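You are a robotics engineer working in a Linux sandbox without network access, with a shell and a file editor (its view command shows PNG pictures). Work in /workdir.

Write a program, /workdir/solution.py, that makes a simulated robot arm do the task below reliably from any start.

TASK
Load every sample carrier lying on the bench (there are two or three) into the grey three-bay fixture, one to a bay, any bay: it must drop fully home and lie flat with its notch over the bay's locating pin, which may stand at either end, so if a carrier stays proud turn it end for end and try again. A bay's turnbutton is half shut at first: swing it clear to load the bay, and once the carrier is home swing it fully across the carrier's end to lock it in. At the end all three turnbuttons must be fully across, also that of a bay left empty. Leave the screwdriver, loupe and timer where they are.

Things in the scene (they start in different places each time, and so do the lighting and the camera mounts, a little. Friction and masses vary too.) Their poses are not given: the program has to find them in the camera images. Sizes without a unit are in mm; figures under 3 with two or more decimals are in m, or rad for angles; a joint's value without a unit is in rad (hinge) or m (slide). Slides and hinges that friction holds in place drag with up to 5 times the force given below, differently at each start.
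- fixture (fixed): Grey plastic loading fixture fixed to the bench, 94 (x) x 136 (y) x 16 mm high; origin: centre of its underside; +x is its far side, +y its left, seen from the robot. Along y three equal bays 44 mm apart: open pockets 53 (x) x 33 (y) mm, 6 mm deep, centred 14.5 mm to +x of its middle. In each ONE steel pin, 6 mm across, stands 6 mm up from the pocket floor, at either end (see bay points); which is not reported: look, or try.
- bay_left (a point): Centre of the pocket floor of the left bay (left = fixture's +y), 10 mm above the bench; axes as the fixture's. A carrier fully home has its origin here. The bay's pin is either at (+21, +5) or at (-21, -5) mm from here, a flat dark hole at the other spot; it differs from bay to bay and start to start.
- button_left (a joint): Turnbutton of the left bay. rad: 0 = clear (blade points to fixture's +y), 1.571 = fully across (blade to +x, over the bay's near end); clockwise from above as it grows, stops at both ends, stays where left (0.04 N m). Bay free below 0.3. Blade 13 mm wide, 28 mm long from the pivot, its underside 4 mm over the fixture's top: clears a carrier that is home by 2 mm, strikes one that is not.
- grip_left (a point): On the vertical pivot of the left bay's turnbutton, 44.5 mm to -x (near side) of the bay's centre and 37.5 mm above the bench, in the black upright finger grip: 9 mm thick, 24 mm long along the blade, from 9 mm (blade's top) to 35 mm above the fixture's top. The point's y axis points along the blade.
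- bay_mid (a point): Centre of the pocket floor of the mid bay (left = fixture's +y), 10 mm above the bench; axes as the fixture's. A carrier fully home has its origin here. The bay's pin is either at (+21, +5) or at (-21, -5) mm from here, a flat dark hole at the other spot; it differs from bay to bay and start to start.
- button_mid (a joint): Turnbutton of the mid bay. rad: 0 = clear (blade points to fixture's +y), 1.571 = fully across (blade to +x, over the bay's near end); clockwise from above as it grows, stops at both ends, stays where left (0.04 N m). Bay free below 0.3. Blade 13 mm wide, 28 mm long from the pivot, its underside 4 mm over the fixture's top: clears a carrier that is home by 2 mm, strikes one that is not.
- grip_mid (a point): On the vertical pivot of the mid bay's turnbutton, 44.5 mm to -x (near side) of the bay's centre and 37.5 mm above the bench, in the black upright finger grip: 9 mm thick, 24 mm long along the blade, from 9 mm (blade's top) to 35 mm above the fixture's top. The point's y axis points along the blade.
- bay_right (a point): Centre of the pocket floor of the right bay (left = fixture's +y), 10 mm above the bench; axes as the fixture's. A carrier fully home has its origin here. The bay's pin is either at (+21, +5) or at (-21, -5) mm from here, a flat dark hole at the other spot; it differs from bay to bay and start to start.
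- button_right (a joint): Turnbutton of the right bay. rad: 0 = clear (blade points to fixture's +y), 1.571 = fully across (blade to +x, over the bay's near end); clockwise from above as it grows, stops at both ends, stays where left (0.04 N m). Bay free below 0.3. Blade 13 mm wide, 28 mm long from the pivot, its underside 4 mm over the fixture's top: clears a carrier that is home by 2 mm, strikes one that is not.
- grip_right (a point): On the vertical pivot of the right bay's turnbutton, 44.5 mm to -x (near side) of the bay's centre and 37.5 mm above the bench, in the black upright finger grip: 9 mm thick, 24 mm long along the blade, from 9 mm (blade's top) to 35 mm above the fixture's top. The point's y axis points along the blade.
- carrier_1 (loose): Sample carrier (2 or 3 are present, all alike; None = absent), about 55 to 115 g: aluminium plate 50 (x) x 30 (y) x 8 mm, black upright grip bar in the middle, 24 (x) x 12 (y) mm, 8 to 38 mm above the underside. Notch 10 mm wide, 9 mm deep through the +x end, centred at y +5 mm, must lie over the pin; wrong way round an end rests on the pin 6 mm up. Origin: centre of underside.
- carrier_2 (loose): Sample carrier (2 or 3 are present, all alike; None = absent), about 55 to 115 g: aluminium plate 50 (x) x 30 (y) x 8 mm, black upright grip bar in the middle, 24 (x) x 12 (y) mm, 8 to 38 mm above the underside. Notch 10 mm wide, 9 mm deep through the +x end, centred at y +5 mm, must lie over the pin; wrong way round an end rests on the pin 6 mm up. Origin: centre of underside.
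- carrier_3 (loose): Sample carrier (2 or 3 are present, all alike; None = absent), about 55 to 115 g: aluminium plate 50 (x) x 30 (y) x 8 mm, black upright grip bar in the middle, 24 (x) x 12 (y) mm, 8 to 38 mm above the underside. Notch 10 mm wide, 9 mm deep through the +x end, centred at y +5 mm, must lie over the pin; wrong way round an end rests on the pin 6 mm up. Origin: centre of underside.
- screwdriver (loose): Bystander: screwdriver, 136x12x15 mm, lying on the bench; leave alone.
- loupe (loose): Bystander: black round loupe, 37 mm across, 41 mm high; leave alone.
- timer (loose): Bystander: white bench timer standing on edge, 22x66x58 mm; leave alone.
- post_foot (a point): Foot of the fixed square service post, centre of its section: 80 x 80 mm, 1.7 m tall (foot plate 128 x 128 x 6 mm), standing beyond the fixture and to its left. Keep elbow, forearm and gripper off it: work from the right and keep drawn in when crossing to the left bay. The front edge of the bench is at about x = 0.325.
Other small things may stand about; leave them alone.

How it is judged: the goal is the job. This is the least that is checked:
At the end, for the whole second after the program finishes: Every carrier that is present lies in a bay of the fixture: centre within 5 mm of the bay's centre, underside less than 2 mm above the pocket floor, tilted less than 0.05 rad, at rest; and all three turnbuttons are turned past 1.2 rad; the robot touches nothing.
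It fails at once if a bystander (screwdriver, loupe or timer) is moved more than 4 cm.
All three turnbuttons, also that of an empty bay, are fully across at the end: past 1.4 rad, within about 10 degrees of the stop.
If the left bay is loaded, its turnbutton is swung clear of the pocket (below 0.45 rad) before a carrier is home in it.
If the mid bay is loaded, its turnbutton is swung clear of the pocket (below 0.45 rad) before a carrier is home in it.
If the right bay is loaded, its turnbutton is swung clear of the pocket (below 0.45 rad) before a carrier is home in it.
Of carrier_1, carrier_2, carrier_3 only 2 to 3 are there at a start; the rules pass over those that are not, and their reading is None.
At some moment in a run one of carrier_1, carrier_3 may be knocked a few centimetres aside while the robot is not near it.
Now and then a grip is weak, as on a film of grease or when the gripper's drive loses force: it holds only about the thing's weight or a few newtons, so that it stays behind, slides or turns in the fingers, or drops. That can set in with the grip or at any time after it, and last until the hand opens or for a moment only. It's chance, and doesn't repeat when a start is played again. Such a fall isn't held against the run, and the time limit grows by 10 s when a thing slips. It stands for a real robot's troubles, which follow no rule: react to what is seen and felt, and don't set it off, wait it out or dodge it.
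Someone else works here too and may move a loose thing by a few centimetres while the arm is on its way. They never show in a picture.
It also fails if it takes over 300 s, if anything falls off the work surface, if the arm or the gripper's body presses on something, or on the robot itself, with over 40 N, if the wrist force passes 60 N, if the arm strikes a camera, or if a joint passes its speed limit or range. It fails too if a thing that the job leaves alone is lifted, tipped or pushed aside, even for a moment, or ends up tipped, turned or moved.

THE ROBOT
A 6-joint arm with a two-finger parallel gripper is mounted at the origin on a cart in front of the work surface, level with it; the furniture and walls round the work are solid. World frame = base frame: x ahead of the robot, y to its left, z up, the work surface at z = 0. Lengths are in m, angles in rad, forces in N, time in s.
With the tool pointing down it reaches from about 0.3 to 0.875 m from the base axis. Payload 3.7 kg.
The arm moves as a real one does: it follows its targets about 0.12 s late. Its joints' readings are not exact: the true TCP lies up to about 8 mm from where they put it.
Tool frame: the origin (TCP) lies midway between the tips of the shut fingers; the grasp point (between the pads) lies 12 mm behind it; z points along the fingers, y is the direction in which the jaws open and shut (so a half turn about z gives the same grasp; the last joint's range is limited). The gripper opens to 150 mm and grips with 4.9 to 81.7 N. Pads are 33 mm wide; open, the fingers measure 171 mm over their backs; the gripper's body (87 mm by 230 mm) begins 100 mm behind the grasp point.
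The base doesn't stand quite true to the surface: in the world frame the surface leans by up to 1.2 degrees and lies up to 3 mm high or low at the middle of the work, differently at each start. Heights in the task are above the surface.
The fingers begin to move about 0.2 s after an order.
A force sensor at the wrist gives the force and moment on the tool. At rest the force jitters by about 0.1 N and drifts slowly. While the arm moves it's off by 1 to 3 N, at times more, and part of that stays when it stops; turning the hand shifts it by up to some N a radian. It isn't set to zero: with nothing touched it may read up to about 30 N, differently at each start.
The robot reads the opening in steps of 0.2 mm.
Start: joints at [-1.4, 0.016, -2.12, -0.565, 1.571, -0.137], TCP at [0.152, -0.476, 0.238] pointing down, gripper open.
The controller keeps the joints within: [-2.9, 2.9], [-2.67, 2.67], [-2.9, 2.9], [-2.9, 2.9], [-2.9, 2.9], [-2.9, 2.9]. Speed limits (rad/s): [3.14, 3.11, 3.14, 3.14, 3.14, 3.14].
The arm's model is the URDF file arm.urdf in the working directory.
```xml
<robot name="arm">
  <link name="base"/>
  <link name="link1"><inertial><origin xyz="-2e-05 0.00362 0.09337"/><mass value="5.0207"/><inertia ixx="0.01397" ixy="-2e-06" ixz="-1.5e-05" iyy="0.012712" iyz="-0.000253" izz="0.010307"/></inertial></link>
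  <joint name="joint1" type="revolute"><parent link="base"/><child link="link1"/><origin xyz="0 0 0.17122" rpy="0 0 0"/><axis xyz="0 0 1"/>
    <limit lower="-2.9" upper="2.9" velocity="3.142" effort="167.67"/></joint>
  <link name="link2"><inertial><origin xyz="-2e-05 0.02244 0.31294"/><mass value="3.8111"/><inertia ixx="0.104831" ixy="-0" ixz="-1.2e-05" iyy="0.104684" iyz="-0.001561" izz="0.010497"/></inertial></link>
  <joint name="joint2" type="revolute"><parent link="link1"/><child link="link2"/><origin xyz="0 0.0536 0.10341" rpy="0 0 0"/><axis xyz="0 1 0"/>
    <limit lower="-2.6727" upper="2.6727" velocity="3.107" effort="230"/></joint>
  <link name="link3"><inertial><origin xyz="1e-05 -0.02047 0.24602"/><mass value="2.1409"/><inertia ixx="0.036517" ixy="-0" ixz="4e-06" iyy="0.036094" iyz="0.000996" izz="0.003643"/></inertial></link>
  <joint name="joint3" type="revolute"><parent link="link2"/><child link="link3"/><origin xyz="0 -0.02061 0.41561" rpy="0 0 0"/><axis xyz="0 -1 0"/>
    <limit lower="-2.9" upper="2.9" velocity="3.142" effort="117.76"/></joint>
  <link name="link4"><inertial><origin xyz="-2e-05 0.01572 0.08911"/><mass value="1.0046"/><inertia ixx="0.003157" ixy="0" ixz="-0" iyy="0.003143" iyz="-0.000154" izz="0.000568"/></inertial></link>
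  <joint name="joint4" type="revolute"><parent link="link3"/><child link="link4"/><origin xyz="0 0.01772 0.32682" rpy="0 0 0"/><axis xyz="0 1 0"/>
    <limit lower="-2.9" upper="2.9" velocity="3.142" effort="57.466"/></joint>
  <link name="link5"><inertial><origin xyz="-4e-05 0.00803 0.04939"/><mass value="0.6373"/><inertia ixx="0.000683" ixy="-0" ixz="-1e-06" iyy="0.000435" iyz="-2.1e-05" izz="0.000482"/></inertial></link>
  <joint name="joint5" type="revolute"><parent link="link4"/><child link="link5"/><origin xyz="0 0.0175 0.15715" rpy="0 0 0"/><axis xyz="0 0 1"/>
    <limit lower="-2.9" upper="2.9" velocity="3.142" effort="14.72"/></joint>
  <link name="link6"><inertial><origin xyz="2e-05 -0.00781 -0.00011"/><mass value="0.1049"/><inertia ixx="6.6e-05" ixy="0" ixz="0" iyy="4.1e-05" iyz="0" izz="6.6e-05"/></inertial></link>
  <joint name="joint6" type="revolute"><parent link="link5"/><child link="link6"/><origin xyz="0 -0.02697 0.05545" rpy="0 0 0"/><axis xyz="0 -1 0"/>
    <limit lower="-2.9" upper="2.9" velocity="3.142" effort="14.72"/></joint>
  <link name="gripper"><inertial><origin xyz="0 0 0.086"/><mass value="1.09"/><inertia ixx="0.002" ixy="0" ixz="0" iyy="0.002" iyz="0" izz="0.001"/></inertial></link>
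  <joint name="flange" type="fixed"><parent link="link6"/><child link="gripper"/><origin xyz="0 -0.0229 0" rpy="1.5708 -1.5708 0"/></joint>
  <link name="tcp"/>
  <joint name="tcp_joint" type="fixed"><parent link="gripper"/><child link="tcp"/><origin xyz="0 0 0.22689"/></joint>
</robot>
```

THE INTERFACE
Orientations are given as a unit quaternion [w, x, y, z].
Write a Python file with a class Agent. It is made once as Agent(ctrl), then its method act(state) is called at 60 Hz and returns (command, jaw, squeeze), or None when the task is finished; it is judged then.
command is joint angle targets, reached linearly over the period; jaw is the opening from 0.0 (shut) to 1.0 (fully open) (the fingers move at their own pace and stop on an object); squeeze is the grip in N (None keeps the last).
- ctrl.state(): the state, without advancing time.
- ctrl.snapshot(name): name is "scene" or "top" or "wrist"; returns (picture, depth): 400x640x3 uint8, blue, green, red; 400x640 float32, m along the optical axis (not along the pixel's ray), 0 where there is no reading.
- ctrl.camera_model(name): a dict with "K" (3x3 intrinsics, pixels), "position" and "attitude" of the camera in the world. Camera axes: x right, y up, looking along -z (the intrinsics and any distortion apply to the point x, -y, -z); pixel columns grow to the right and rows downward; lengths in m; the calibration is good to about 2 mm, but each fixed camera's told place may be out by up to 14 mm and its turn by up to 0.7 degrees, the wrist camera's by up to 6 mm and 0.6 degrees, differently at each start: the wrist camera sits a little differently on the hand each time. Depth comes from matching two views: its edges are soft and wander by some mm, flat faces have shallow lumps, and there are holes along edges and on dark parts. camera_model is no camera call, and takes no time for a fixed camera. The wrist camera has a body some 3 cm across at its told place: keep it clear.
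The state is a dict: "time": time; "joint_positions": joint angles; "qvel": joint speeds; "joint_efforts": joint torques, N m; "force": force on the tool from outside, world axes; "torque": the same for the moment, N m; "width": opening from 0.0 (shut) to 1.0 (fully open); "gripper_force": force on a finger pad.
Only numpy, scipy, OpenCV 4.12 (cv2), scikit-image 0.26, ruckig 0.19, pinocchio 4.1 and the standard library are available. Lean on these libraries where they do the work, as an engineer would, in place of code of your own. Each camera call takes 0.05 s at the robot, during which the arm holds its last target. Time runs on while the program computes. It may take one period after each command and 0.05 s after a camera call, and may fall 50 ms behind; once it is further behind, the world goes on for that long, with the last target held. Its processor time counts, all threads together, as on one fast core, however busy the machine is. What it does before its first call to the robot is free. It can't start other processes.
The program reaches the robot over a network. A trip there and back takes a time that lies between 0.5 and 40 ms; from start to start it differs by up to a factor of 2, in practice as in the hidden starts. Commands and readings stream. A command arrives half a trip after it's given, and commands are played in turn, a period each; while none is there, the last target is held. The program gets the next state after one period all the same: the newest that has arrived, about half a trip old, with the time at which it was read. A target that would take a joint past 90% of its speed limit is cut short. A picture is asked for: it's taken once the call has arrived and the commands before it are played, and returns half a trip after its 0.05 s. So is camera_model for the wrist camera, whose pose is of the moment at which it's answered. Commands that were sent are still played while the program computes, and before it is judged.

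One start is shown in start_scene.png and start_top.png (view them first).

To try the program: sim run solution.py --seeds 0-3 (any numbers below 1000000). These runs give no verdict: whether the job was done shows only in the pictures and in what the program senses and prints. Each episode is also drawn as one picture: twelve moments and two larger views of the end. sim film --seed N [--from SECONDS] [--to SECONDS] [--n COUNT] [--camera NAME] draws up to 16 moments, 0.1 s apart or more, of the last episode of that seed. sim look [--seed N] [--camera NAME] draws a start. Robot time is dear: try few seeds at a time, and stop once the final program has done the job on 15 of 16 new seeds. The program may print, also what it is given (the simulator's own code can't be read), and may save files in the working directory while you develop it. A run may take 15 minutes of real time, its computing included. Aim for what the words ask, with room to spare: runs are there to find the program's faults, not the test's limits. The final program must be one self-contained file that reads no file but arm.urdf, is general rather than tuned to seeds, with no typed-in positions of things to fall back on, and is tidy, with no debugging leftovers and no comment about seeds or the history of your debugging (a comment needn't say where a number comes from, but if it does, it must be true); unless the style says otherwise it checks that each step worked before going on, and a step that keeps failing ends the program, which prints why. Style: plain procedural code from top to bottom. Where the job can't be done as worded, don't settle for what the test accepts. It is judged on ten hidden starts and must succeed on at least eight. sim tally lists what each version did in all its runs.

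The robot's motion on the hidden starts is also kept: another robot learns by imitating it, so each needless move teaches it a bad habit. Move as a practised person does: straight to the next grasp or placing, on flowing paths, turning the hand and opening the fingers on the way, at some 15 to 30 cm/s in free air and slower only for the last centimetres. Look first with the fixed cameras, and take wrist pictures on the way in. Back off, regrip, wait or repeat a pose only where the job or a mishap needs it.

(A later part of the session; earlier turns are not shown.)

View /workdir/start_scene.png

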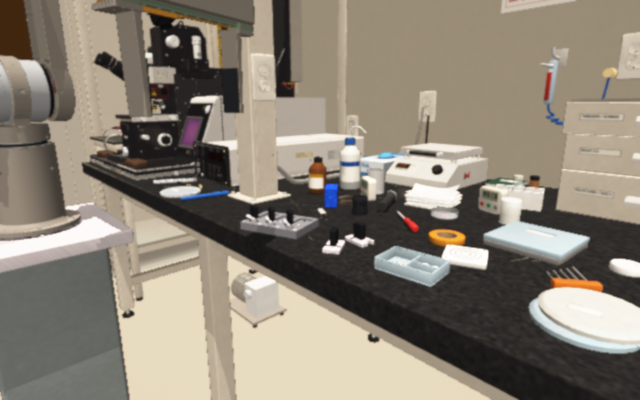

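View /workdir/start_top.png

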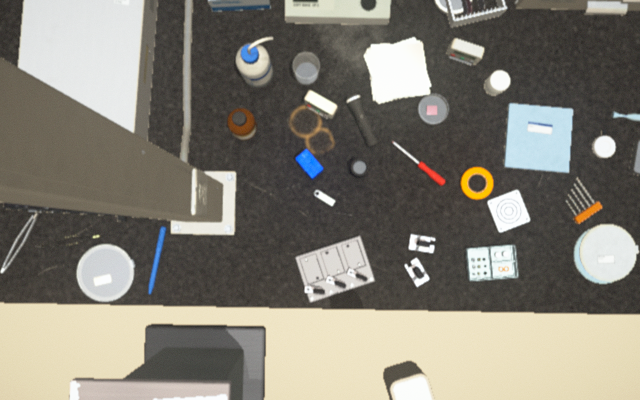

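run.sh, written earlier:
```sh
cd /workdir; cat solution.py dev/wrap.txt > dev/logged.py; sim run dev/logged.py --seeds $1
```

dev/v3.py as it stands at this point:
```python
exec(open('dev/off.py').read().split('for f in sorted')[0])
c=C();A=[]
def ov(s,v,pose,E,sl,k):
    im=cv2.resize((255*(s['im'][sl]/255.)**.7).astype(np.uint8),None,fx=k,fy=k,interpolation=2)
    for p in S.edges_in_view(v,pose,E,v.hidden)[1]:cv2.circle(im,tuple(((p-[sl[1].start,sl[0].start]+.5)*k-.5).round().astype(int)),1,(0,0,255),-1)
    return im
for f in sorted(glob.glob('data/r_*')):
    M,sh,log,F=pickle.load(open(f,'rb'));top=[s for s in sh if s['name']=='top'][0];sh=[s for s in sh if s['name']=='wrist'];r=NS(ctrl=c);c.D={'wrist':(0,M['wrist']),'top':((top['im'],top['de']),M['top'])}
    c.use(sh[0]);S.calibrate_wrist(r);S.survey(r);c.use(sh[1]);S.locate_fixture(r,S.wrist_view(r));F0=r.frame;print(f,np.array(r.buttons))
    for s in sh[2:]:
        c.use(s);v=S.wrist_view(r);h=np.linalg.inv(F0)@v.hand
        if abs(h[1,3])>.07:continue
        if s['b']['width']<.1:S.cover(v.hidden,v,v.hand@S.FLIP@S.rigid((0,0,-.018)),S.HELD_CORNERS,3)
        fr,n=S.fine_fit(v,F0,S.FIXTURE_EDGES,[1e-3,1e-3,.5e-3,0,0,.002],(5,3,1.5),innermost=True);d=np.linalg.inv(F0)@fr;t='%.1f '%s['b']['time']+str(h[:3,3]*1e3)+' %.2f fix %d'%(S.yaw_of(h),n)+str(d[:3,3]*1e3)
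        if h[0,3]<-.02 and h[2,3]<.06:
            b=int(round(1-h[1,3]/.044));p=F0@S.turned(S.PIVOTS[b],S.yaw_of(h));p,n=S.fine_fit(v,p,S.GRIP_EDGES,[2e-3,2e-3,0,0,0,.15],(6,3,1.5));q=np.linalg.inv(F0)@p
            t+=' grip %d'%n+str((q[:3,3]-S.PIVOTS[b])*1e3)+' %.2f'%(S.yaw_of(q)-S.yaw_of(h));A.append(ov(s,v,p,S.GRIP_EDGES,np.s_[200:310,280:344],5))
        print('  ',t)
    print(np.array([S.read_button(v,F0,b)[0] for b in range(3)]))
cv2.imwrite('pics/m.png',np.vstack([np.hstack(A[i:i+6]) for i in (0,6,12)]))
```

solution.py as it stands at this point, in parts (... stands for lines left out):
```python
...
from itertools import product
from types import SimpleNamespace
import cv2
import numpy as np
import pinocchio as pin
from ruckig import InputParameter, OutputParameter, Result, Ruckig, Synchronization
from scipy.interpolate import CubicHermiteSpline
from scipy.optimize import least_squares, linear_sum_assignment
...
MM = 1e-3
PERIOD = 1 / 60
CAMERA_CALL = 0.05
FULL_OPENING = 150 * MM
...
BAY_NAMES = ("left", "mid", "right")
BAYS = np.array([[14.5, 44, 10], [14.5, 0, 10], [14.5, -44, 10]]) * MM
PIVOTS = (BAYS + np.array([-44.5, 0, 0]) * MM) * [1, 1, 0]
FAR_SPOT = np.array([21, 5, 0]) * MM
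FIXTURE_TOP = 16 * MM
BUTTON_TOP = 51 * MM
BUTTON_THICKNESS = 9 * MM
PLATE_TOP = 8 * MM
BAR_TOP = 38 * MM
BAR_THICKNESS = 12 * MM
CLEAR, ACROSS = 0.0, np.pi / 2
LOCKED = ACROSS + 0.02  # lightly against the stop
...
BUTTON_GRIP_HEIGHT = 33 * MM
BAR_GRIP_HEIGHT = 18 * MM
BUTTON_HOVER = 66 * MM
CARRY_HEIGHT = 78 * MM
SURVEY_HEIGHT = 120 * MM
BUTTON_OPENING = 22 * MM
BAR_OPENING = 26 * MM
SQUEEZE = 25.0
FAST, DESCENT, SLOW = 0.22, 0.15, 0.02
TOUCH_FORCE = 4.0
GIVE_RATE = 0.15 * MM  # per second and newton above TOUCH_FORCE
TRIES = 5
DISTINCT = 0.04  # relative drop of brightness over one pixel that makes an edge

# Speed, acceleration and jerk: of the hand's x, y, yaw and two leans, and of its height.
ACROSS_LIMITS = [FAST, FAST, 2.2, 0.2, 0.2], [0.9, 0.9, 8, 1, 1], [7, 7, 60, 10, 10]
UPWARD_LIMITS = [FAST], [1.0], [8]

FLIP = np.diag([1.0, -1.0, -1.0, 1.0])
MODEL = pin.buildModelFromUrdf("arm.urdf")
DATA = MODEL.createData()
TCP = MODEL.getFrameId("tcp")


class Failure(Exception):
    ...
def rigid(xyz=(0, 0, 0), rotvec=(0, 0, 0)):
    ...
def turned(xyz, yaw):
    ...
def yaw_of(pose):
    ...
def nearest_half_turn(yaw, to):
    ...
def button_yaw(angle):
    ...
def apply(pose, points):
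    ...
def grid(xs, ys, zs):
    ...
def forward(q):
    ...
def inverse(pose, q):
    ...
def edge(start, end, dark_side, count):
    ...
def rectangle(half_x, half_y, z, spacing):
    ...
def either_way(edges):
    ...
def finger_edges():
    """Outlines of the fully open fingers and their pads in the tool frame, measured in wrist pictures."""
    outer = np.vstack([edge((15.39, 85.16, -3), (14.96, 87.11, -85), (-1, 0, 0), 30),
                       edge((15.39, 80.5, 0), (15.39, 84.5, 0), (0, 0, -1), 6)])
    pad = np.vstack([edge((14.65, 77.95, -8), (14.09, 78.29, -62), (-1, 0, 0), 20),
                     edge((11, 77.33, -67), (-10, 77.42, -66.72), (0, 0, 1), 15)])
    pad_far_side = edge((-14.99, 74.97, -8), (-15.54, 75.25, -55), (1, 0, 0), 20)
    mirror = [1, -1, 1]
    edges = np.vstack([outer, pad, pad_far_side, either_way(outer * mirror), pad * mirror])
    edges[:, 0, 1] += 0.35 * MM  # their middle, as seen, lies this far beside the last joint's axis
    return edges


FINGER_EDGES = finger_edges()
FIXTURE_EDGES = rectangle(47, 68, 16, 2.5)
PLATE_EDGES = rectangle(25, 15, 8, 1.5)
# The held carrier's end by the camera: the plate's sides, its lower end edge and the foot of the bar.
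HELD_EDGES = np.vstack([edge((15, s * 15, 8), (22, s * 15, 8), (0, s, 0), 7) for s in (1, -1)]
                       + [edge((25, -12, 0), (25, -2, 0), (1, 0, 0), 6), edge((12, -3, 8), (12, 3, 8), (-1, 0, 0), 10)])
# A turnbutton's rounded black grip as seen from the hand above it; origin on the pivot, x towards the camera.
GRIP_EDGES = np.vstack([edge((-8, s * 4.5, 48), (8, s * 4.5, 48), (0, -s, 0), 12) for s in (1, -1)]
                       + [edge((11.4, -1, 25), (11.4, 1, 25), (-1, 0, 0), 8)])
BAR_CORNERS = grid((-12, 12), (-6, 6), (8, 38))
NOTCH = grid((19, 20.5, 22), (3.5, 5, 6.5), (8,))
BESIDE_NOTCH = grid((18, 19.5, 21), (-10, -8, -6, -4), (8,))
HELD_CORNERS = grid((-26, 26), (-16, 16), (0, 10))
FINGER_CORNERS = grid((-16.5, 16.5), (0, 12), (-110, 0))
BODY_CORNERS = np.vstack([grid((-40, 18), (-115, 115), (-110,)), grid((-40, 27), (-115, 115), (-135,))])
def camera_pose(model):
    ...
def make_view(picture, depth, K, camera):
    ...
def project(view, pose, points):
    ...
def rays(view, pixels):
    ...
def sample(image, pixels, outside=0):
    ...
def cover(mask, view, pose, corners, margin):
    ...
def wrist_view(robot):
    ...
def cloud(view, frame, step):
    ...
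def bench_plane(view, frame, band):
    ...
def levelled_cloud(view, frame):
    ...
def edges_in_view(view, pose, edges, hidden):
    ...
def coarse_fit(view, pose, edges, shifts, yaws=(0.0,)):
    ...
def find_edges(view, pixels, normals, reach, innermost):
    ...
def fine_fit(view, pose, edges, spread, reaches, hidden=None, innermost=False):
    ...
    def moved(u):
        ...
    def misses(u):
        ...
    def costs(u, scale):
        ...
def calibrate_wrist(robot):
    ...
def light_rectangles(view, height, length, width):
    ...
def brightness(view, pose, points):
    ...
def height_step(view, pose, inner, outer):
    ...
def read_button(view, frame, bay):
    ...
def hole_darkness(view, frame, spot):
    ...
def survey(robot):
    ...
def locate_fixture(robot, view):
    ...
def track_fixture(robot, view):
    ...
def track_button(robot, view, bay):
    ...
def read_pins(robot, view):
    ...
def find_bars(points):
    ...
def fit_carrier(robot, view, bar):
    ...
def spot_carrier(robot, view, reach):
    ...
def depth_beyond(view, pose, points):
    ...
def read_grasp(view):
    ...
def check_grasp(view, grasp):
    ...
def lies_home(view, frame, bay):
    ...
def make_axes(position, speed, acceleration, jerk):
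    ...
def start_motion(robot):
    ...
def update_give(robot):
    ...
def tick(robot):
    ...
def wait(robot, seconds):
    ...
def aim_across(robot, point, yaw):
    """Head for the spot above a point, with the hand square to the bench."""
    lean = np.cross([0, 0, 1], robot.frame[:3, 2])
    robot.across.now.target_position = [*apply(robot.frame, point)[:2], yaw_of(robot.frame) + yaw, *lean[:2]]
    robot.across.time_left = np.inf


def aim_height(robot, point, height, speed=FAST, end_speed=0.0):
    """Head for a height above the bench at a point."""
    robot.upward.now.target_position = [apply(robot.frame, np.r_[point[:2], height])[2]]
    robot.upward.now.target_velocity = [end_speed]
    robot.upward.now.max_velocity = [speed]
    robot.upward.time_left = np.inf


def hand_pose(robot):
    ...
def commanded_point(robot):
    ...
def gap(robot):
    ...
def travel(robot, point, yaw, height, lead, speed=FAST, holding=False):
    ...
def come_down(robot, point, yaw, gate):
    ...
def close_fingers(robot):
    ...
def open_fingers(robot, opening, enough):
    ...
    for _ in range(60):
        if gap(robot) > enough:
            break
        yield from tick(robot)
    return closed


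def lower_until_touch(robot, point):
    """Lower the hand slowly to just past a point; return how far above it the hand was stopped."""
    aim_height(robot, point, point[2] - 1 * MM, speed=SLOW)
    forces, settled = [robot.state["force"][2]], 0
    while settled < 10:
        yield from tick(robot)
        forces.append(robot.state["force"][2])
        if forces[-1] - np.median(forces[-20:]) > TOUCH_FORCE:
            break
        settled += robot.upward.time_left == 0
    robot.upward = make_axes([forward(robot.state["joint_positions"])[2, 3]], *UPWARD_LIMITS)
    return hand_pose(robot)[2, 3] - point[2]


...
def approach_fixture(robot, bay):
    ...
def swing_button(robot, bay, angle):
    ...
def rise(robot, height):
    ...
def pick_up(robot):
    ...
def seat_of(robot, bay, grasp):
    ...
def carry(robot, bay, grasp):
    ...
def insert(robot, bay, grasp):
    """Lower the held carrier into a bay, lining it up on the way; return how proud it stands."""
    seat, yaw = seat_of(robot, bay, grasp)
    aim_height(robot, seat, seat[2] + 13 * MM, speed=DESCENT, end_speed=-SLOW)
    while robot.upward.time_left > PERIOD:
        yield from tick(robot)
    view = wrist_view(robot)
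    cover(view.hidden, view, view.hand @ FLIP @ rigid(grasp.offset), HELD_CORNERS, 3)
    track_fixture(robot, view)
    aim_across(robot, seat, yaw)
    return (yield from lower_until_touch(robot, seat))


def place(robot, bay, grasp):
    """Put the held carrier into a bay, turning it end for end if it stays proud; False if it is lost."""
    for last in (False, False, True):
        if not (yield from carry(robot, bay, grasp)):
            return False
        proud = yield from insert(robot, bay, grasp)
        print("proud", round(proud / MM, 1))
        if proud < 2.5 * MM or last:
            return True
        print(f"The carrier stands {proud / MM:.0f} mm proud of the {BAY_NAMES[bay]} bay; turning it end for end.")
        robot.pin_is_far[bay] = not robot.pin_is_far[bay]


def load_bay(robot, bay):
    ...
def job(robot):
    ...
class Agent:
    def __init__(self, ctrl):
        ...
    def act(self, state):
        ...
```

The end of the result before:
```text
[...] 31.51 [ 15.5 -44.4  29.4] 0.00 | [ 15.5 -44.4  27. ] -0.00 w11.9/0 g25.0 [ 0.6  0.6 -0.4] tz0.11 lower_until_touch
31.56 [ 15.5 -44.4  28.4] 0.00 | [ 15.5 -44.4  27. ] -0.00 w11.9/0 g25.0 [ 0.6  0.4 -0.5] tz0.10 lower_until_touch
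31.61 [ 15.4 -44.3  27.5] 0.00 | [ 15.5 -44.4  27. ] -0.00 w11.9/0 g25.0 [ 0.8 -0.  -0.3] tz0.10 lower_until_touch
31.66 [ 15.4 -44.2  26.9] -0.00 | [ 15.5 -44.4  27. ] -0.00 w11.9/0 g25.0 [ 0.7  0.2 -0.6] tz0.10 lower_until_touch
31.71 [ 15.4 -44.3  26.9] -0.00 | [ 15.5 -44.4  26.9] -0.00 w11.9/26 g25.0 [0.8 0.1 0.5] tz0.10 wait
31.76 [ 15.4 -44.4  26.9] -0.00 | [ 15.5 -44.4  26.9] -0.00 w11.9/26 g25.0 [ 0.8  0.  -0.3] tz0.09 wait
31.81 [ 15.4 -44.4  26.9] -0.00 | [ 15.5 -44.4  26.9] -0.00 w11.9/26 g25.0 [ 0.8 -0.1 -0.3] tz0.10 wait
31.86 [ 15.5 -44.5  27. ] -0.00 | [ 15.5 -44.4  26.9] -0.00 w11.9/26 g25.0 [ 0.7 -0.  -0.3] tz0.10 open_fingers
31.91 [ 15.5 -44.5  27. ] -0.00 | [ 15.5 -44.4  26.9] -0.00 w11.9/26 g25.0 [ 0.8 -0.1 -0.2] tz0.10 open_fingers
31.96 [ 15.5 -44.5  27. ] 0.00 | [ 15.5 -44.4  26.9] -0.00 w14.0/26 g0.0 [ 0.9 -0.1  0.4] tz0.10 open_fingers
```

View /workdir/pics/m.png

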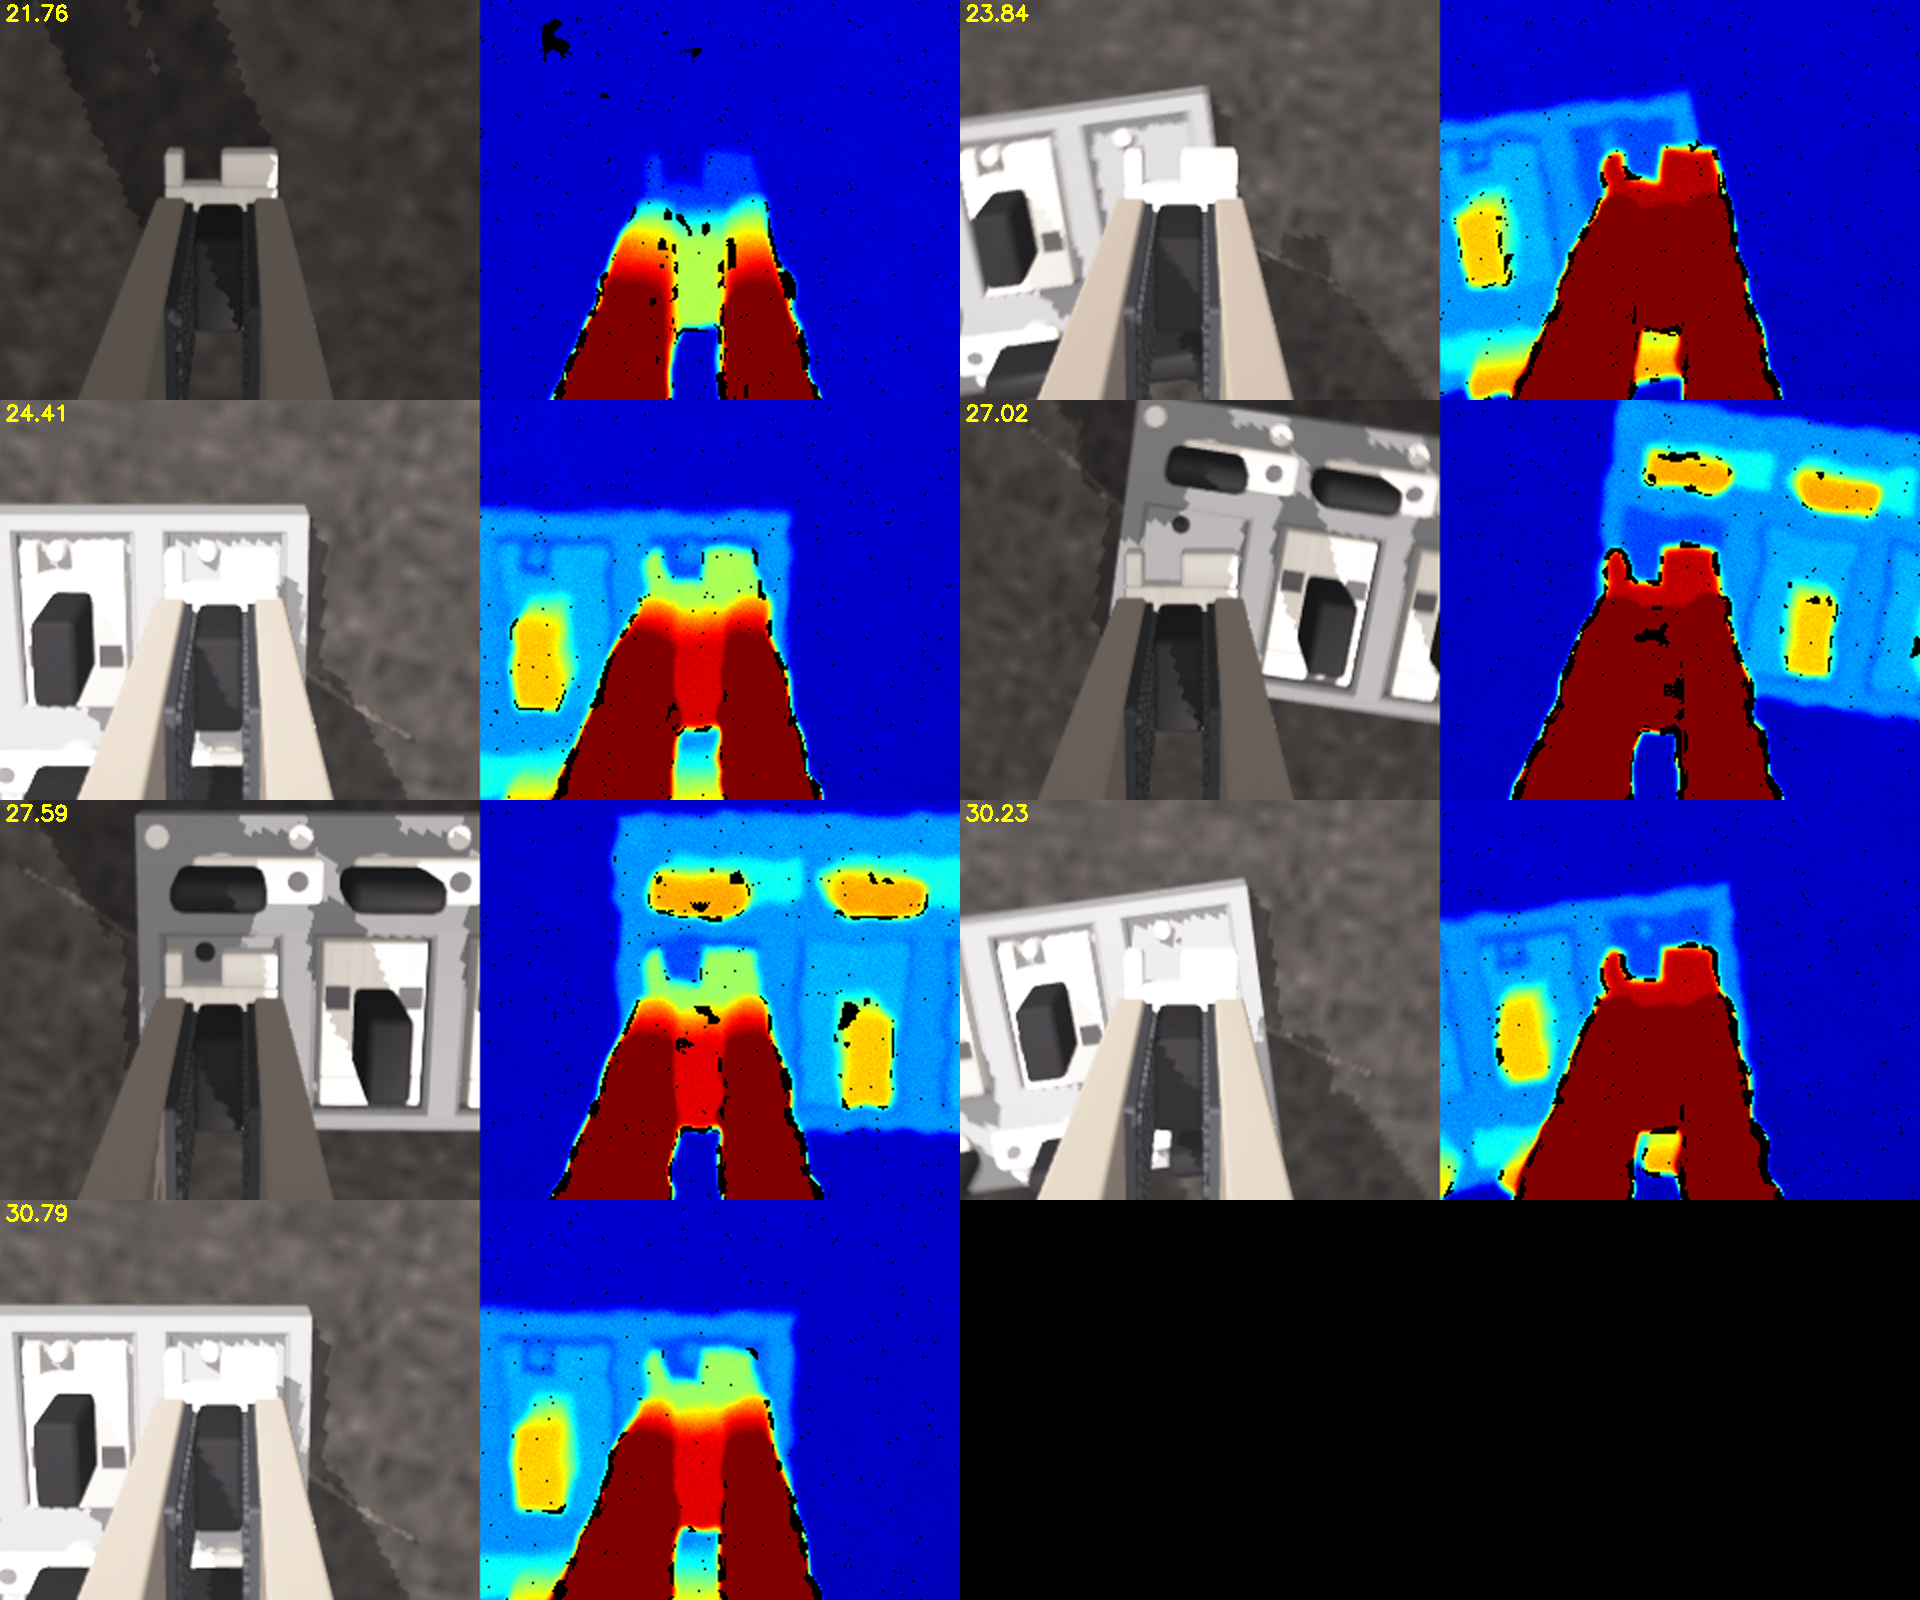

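```bash
cd /workdir; export OMP_NUM_THREADS=1 OPENBLAS_NUM_THREADS=1; cat > dev/v5.py <<'E'
exec(open('dev/v3.py').read().split('for f in sorted(glob')[0])
R=[];tr=[]
for f in sorted(glob.glob('data/r_*')):
    M,sh,log,F=pickle.load(open(f,'rb'));sh=[s for s in sh if s['name']=='wrist'][1:];r=NS(ctrl=c,mount=sh[0]['mount'],wrist_K=M['wrist']['K'])
    for s,s2 in zip(sh,sh[1:]):
        c.use(s);v=S.wrist_view(r);h=np.linalg.inv(s['frame'])@v.hand
        if h[1,3]<-.08 and h[2,3]>.07:
            k=s2['loose'][0];p=s['frame']@S.turned(k[:3],S.nearest_half_turn(k[3],S.yaw_of(h)) if abs(S.yaw_of(h))<9 else 0)
            hid=S.cover(v.hidden.copy(),v,p,S.BAR_CORNERS,3);E=S.PLATE_EDGES
            p,n=S.fine_fit(v,p,E[E[:,2,0]<=0],[2e-3,2e-3,0,0,0,.05],(4,2,1.5),hid);o=[]
            for e,hd in((E[E[:,2,0]<0],hid),(S.edge((12,-3,8),(12,3,8),(-1,0,0),10),v.hidden),(S.edge((25,-12,0),(25,-2,0),(1,0,0),10),v.hidden)):
                q,n=S.fine_fit(v,p,e,[2e-3,0,0,0,0,0],(3,1.5),hd);o+=[(np.linalg.inv(p)@q)[0,3]*1e3,n]
            if o[1]>=5:R.append(o)
R=np.array(R);print(R,np.median(R,0))
E
python dev/v5.py
```

```text
[[-0.04  9.   -0.82  9.    0.49 10.  ]
 [ 0.    9.   -0.71 10.   -0.46  6.  ]
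 [ 0.02  8.   -0.89 10.   -1.64  8.  ]
 [-0.04  8.   -1.13 10.   -1.27 10.  ]
 [-0.   14.   -1.1  10.   -1.21 10.  ]
 [ 0.    8.   -0.9  10.   -1.36 10.  ]
 [-0.01 10.   -1.08 10.   -0.73  9.  ]
 [ 0.02  9.   -0.77 10.   -1.03 10.  ]
 [ 0.02 11.   -0.86 10.   -1.   10.  ]
 [-0.02  6.   -0.83 10.   -0.41 10.  ]
 [-0.06  6.   -0.93 10.   -1.48  9.  ]
 [-0.01  8.   -0.96 10.   -0.85 10.  ]
 [ 0.   11.   -0.87 10.   -1.4   9.  ]
 [ 0.01  8.   -0.88 10.   -1.45 10.  ]
 [-0.   15.   -0.88 10.   -0.62 10.  ]
 [-0.01  8.   -0.86 10.   -0.46 10.  ]
 [ 0.01  7.   -0.79 10.   -1.05 10.  ]
 [ 0.01  9.   -0.92  8.   -1.53  9.  ]] [ 0.    8.5  -0.88 10.   -1.04 10.  ]
```

```bash
cd /workdir; python - <<'E'
exec(open('dev/ed.py').read())
rep("+ [edge((25, -12, 0), (25, -2, 0), (1, 0, 0), 6), edge((12, -3, 8), (12, 3, 8), (-1, 0, 0), 10)])","+ [edge((11.3, -3, 8), (11.3, 3, 8), (-1, 0, 0), 10)])")
rep("the plate's sides, its lower end edge and the foot of the bar.","the plate's sides and the rounded foot of the bar.")
rep("def lower_until_touch",'''def feel_around(robot):
    """Slide the hand in small circles, pressing lightly, so that a carrier caught on a rim slips in."""
    for phase in np.linspace(0, 1, round(1.2 / PERIOD)):
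        robot.give = np.sqrt(4 * phase * (1 - phase)) * MM * np.r_[
            2 * np.cos(4 * np.pi * phase), 2 * np.sin(4 * np.pi * phase), -1]
        yield from tick(robot)


def lower_until_touch''')
rep("""    return (yield from lower_until_touch(robot, seat))
""","""    proud = yield from lower_until_touch(robot, seat)
    if proud > PROUD:
        print("The carrier has caught on the way in; feeling for the pocket.")
        yield from feel_around(robot)
        proud = yield from lower_until_touch(robot, seat)
    return proud
""")
rep("proud < 2.5 * MM or last","proud <= PROUD or last")
rep("TOUCH_FORCE = 4.0\n","TOUCH_FORCE = 5.0\nPROUD = 2.5 * MM  # a carrier stopped higher than this above the floor is not home\n")
rep("aim_height(robot, seat, seat[2] + 13 * MM, speed=DESCENT, end_speed=-SLOW)","aim_height(robot, seat, seat[2] + 13 * MM, speed=DESCENT, end_speed=-SLOW, gently=True)")
rep("def aim_height(robot, point, height, speed=FAST, end_speed=0.0):","def aim_height(robot, point, height, speed=FAST, end_speed=0.0, gently=False):")
rep("    robot.upward.now.max_velocity = [speed]\n","    robot.upward.now.max_velocity = [speed]\n    robot.upward.now.max_jerk = [GENTLE_JERK] if gently else UPWARD_LIMITS[2]\n")
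rep("UPWARD_LIMITS = [FAST], [1.0], [8]","UPWARD_LIMITS = [FAST], [1.0], [8]\nGENTLE_JERK = 2.0  # a brisker stop makes the hand sway sideways by a millimetre")
rep('''        print("proud", round(proud / MM, 1))''','''        print("proud", round(proud / MM, 1))''')
save()
E
rm data/r_*; bash dev/run.sh 12-19 | grep -v -e drawn -e " button " -e " home "
```

```text
seed 12: ran (41.26 s, 0.12 s of it while the program computed)
  peaks (forces smoothed over 0.04 s; joint_speed as a share of its limit): {'wrist_N': 22.66, 'joint_speed': 0.7}; upsets: ['carrier_1 knocked at 16.7 s']
  printed:
    11.35 grasp 21 [ -0.3  -0.2 -18. ] 1.39
    13.00 sag [-0.2 52.8]
    13.84 track 130 [-0.1 -0.4  0.1]
    14.74 proud -0.7
    17.58 grasp 20 [ -0.9  -0.2 -18. ] 1.19
    19.71 sag [-0.1 60.3]
    20.54 track 115 [-1.  -0.6  0.3]
    21.52 proud -1.2
    24.96 grasp 20 [ -0.8  -0.2 -18. ] 1.65
    27.07 sag [-0.1 60.4]
    27.92 track 98 [ 0.1 -0.1  0.4]
    28.88 proud -1.1
    39.90 data/r_424273.pk
seed 13: ran (39.56 s, 0.3 s of it while the program computed)
  peaks (forces smoothed over 0.04 s; joint_speed as a share of its limit): {'wrist_N': 20.12, 'joint_speed': 0.7}; upsets: ['carrier_1 was moved 32 mm at 0.9 s']
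  printed:
    11.33 grasp 22 [ -0.3  -0.2 -18. ] -0.0
    13.05 sag [-0.3 -0.1]
    13.88 track 103 [-1.4 -1.2 -0.2]
    14.81 proud -0.7
    17.64 grasp 22 [  0.1  -0.2 -18. ] 0.93
    19.10 sag [-0.1 60.4]
    19.93 track 121 [ 0.  -0.   0.3]
    20.90 proud -1.2
    23.79 grasp 22 [ -0.2  -0.3 -18. ] 1.11
    25.31 sag [ 0.2 59.8]
    26.15 track 104 [0.1 0.  0.3]
    27.12 proud -1.1
    38.20 data/r_481780.pk
seed 14: ran (39.19 s, 0.33 s of it while the program computed)
  peaks (forces smoothed over 0.04 s; joint_speed as a share of its limit): {'wrist_N': 12.03, 'joint_speed': 0.76}
  printed:
    11.41 grasp 22 [ -0.3  -0.2 -18. ] -0.01
    13.03 sag [-0.3  0.1]
    13.86 track 131 [-0.  -0.5  0.1]
    14.76 proud -0.7
    17.48 grasp 24 [  1.4  -0.2 -18. ] -0.02
    18.92 sag [-0.2  0.3]
    19.75 track 120 [-0.9 -0.6  0.3]
    20.72 proud -0.9
    23.55 grasp 18 [ -0.3  -0.1 -18. ] 0.0
    24.92 sag [-0.3  0.2]
    25.75 track 135 [0.8 0.5 0.5]
    26.72 proud -1.2
    37.72 data/r_428161.pk
seed 15: ran (39.75 s, 0.55 s of it while the program computed)
  peaks (forces smoothed over 0.04 s; joint_speed as a share of its limit): {'wrist_N': 16.1, 'joint_speed': 0.7}
  printed:
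    10.68 grasp 15 [ -2.3  -0.  -18. ] 1.41
    12.30 sag [ 0. 60.]
    13.13 track 87 [-0.1 -0.2 -0.2]
    14.05 proud -0.8
    17.32 grasp 20 [ -1.4  -0.2 -18. ] 0.79
    19.28 sag [-0.5 59.4]
    20.12 track 117 [-0.3 -0.8 -0.8]
    21.01 proud -0.2
    23.80 grasp 16 [ -3.5  -0.1 -18. ] -0.0
    25.30 sag [0.4 0.1]
    26.12 track 101 [ 0.1 -0.1  0. ]
    27.11 proud -0.9
    38.10 data/r_445184.pk
seed 16: ran (39.25 s, 0.2 s of it while the program computed)
  peaks (forces smoothed over 0.04 s; joint_speed as a share of its limit): {'wrist_N': 16.48, 'joint_speed': 0.74}; upsets: ['carrier_1 was moved 20 mm at 1.0 s']
  printed:
    11.22 grasp 21 [ -0.3  -0.2 -18. ] 0.02
    12.72 sag [0.  0.4]
    13.57 track 106 [-1.2 -1.1 -0.2]
    14.45 proud -0.3
    17.13 grasp 21 [ -0.8  -0.2 -18. ] 0.0
    19.14 sag [-0.3  0.5]
    19.98 track 145 [1.  0.6 0.3]
    20.94 proud -1.1
    23.73 grasp 22 [  0.3  -0.2 -18. ] 0.01
    25.12 sag [-0.2 -0. ]
    25.95 track 138 [-0.  -0.1  0.4]
    26.93 proud -1.1
    37.93 data/r_438031.pk
seed 17: ran (39.14 s, 0.28 s of it while the program computed)
  peaks (forces smoothed over 0.04 s; joint_speed as a share of its limit): {'wrist_N': 17.64, 'joint_speed': 0.72}
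  printed:
    11.22 grasp 21 [ -0.4  -0.4 -18. ] 0.0
    12.70 sag [0.3 0.3]
    13.53 track 130 [-0.4 -0.3 -0. ]
    14.46 proud -0.7
    17.16 grasp 22 [  0.1  -0.3 -18. ] 1.11
    18.64 sag [ 0.3 59.8]
    19.48 track 116 [-0.6 -0.9  0.3]
    20.44 proud -0.9
    23.61 grasp 20 [ -0.8  -0.4 -18. ] 1.52
    24.89 sag [ 0.6 62.8]
    25.73 track 135 [0.6 0.6 0.8]
    26.68 proud -1.2
    37.67 data/r_452216.pk
seed 18: ran (30.11 s, 0.26 s of it while the program computed)
  peaks (forces smoothed over 0.04 s; joint_speed as a share of its limit): {'wrist_N': 14.25, 'joint_speed': 0.73}; upsets: ['carrier_1 was moved 35 mm at 2.1 s']
  printed:
    11.35 grasp 19 [ -2.   -0.4 -18. ] 0.0
    13.35 sag [-0.  -0.3]
    14.19 track 150 [-0.  -0.4 -0.3]
    15.09 proud -0.4
    17.74 grasp 19 [ -1.7  -0.4 -18. ] 0.0
    19.27 sag [-0.1 -0.3]
    20.10 track 112 [-0.9 -0.7  0.2]
    21.07 proud -0.8
    28.79 data/r_415941.pk
seed 19: stopped at 23.61 s: the arm or the gripper's body pressed on something with over 40 N (arm wrist1 on outlet_post_c2) (23.61 s, 0.34 s of it while the program computed)
  peaks (forces smoothed over 0.04 s; joint_speed as a share of its limit): {'wrist_N': 14.42, 'joint_speed': 0.65}; upsets: ['carrier_3 knocked at 13.6 s']
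  printed:
    10.94 grasp 20 [ -1.7  -0.1 -18. ] 0.0
    12.56 sag [-0.2 -0.1]
    13.41 track 132 [ 0.7  0.2 -1.3]
    14.33 proud 0.5
    17.71 grasp 16 [ -3.4  -0.1 -18. ] 0.0
    19.54 sag [0.3 0.3]
    20.38 track 117 [-1.  -0.7  0.1]
    21.38 proud -1.2
8 run
```

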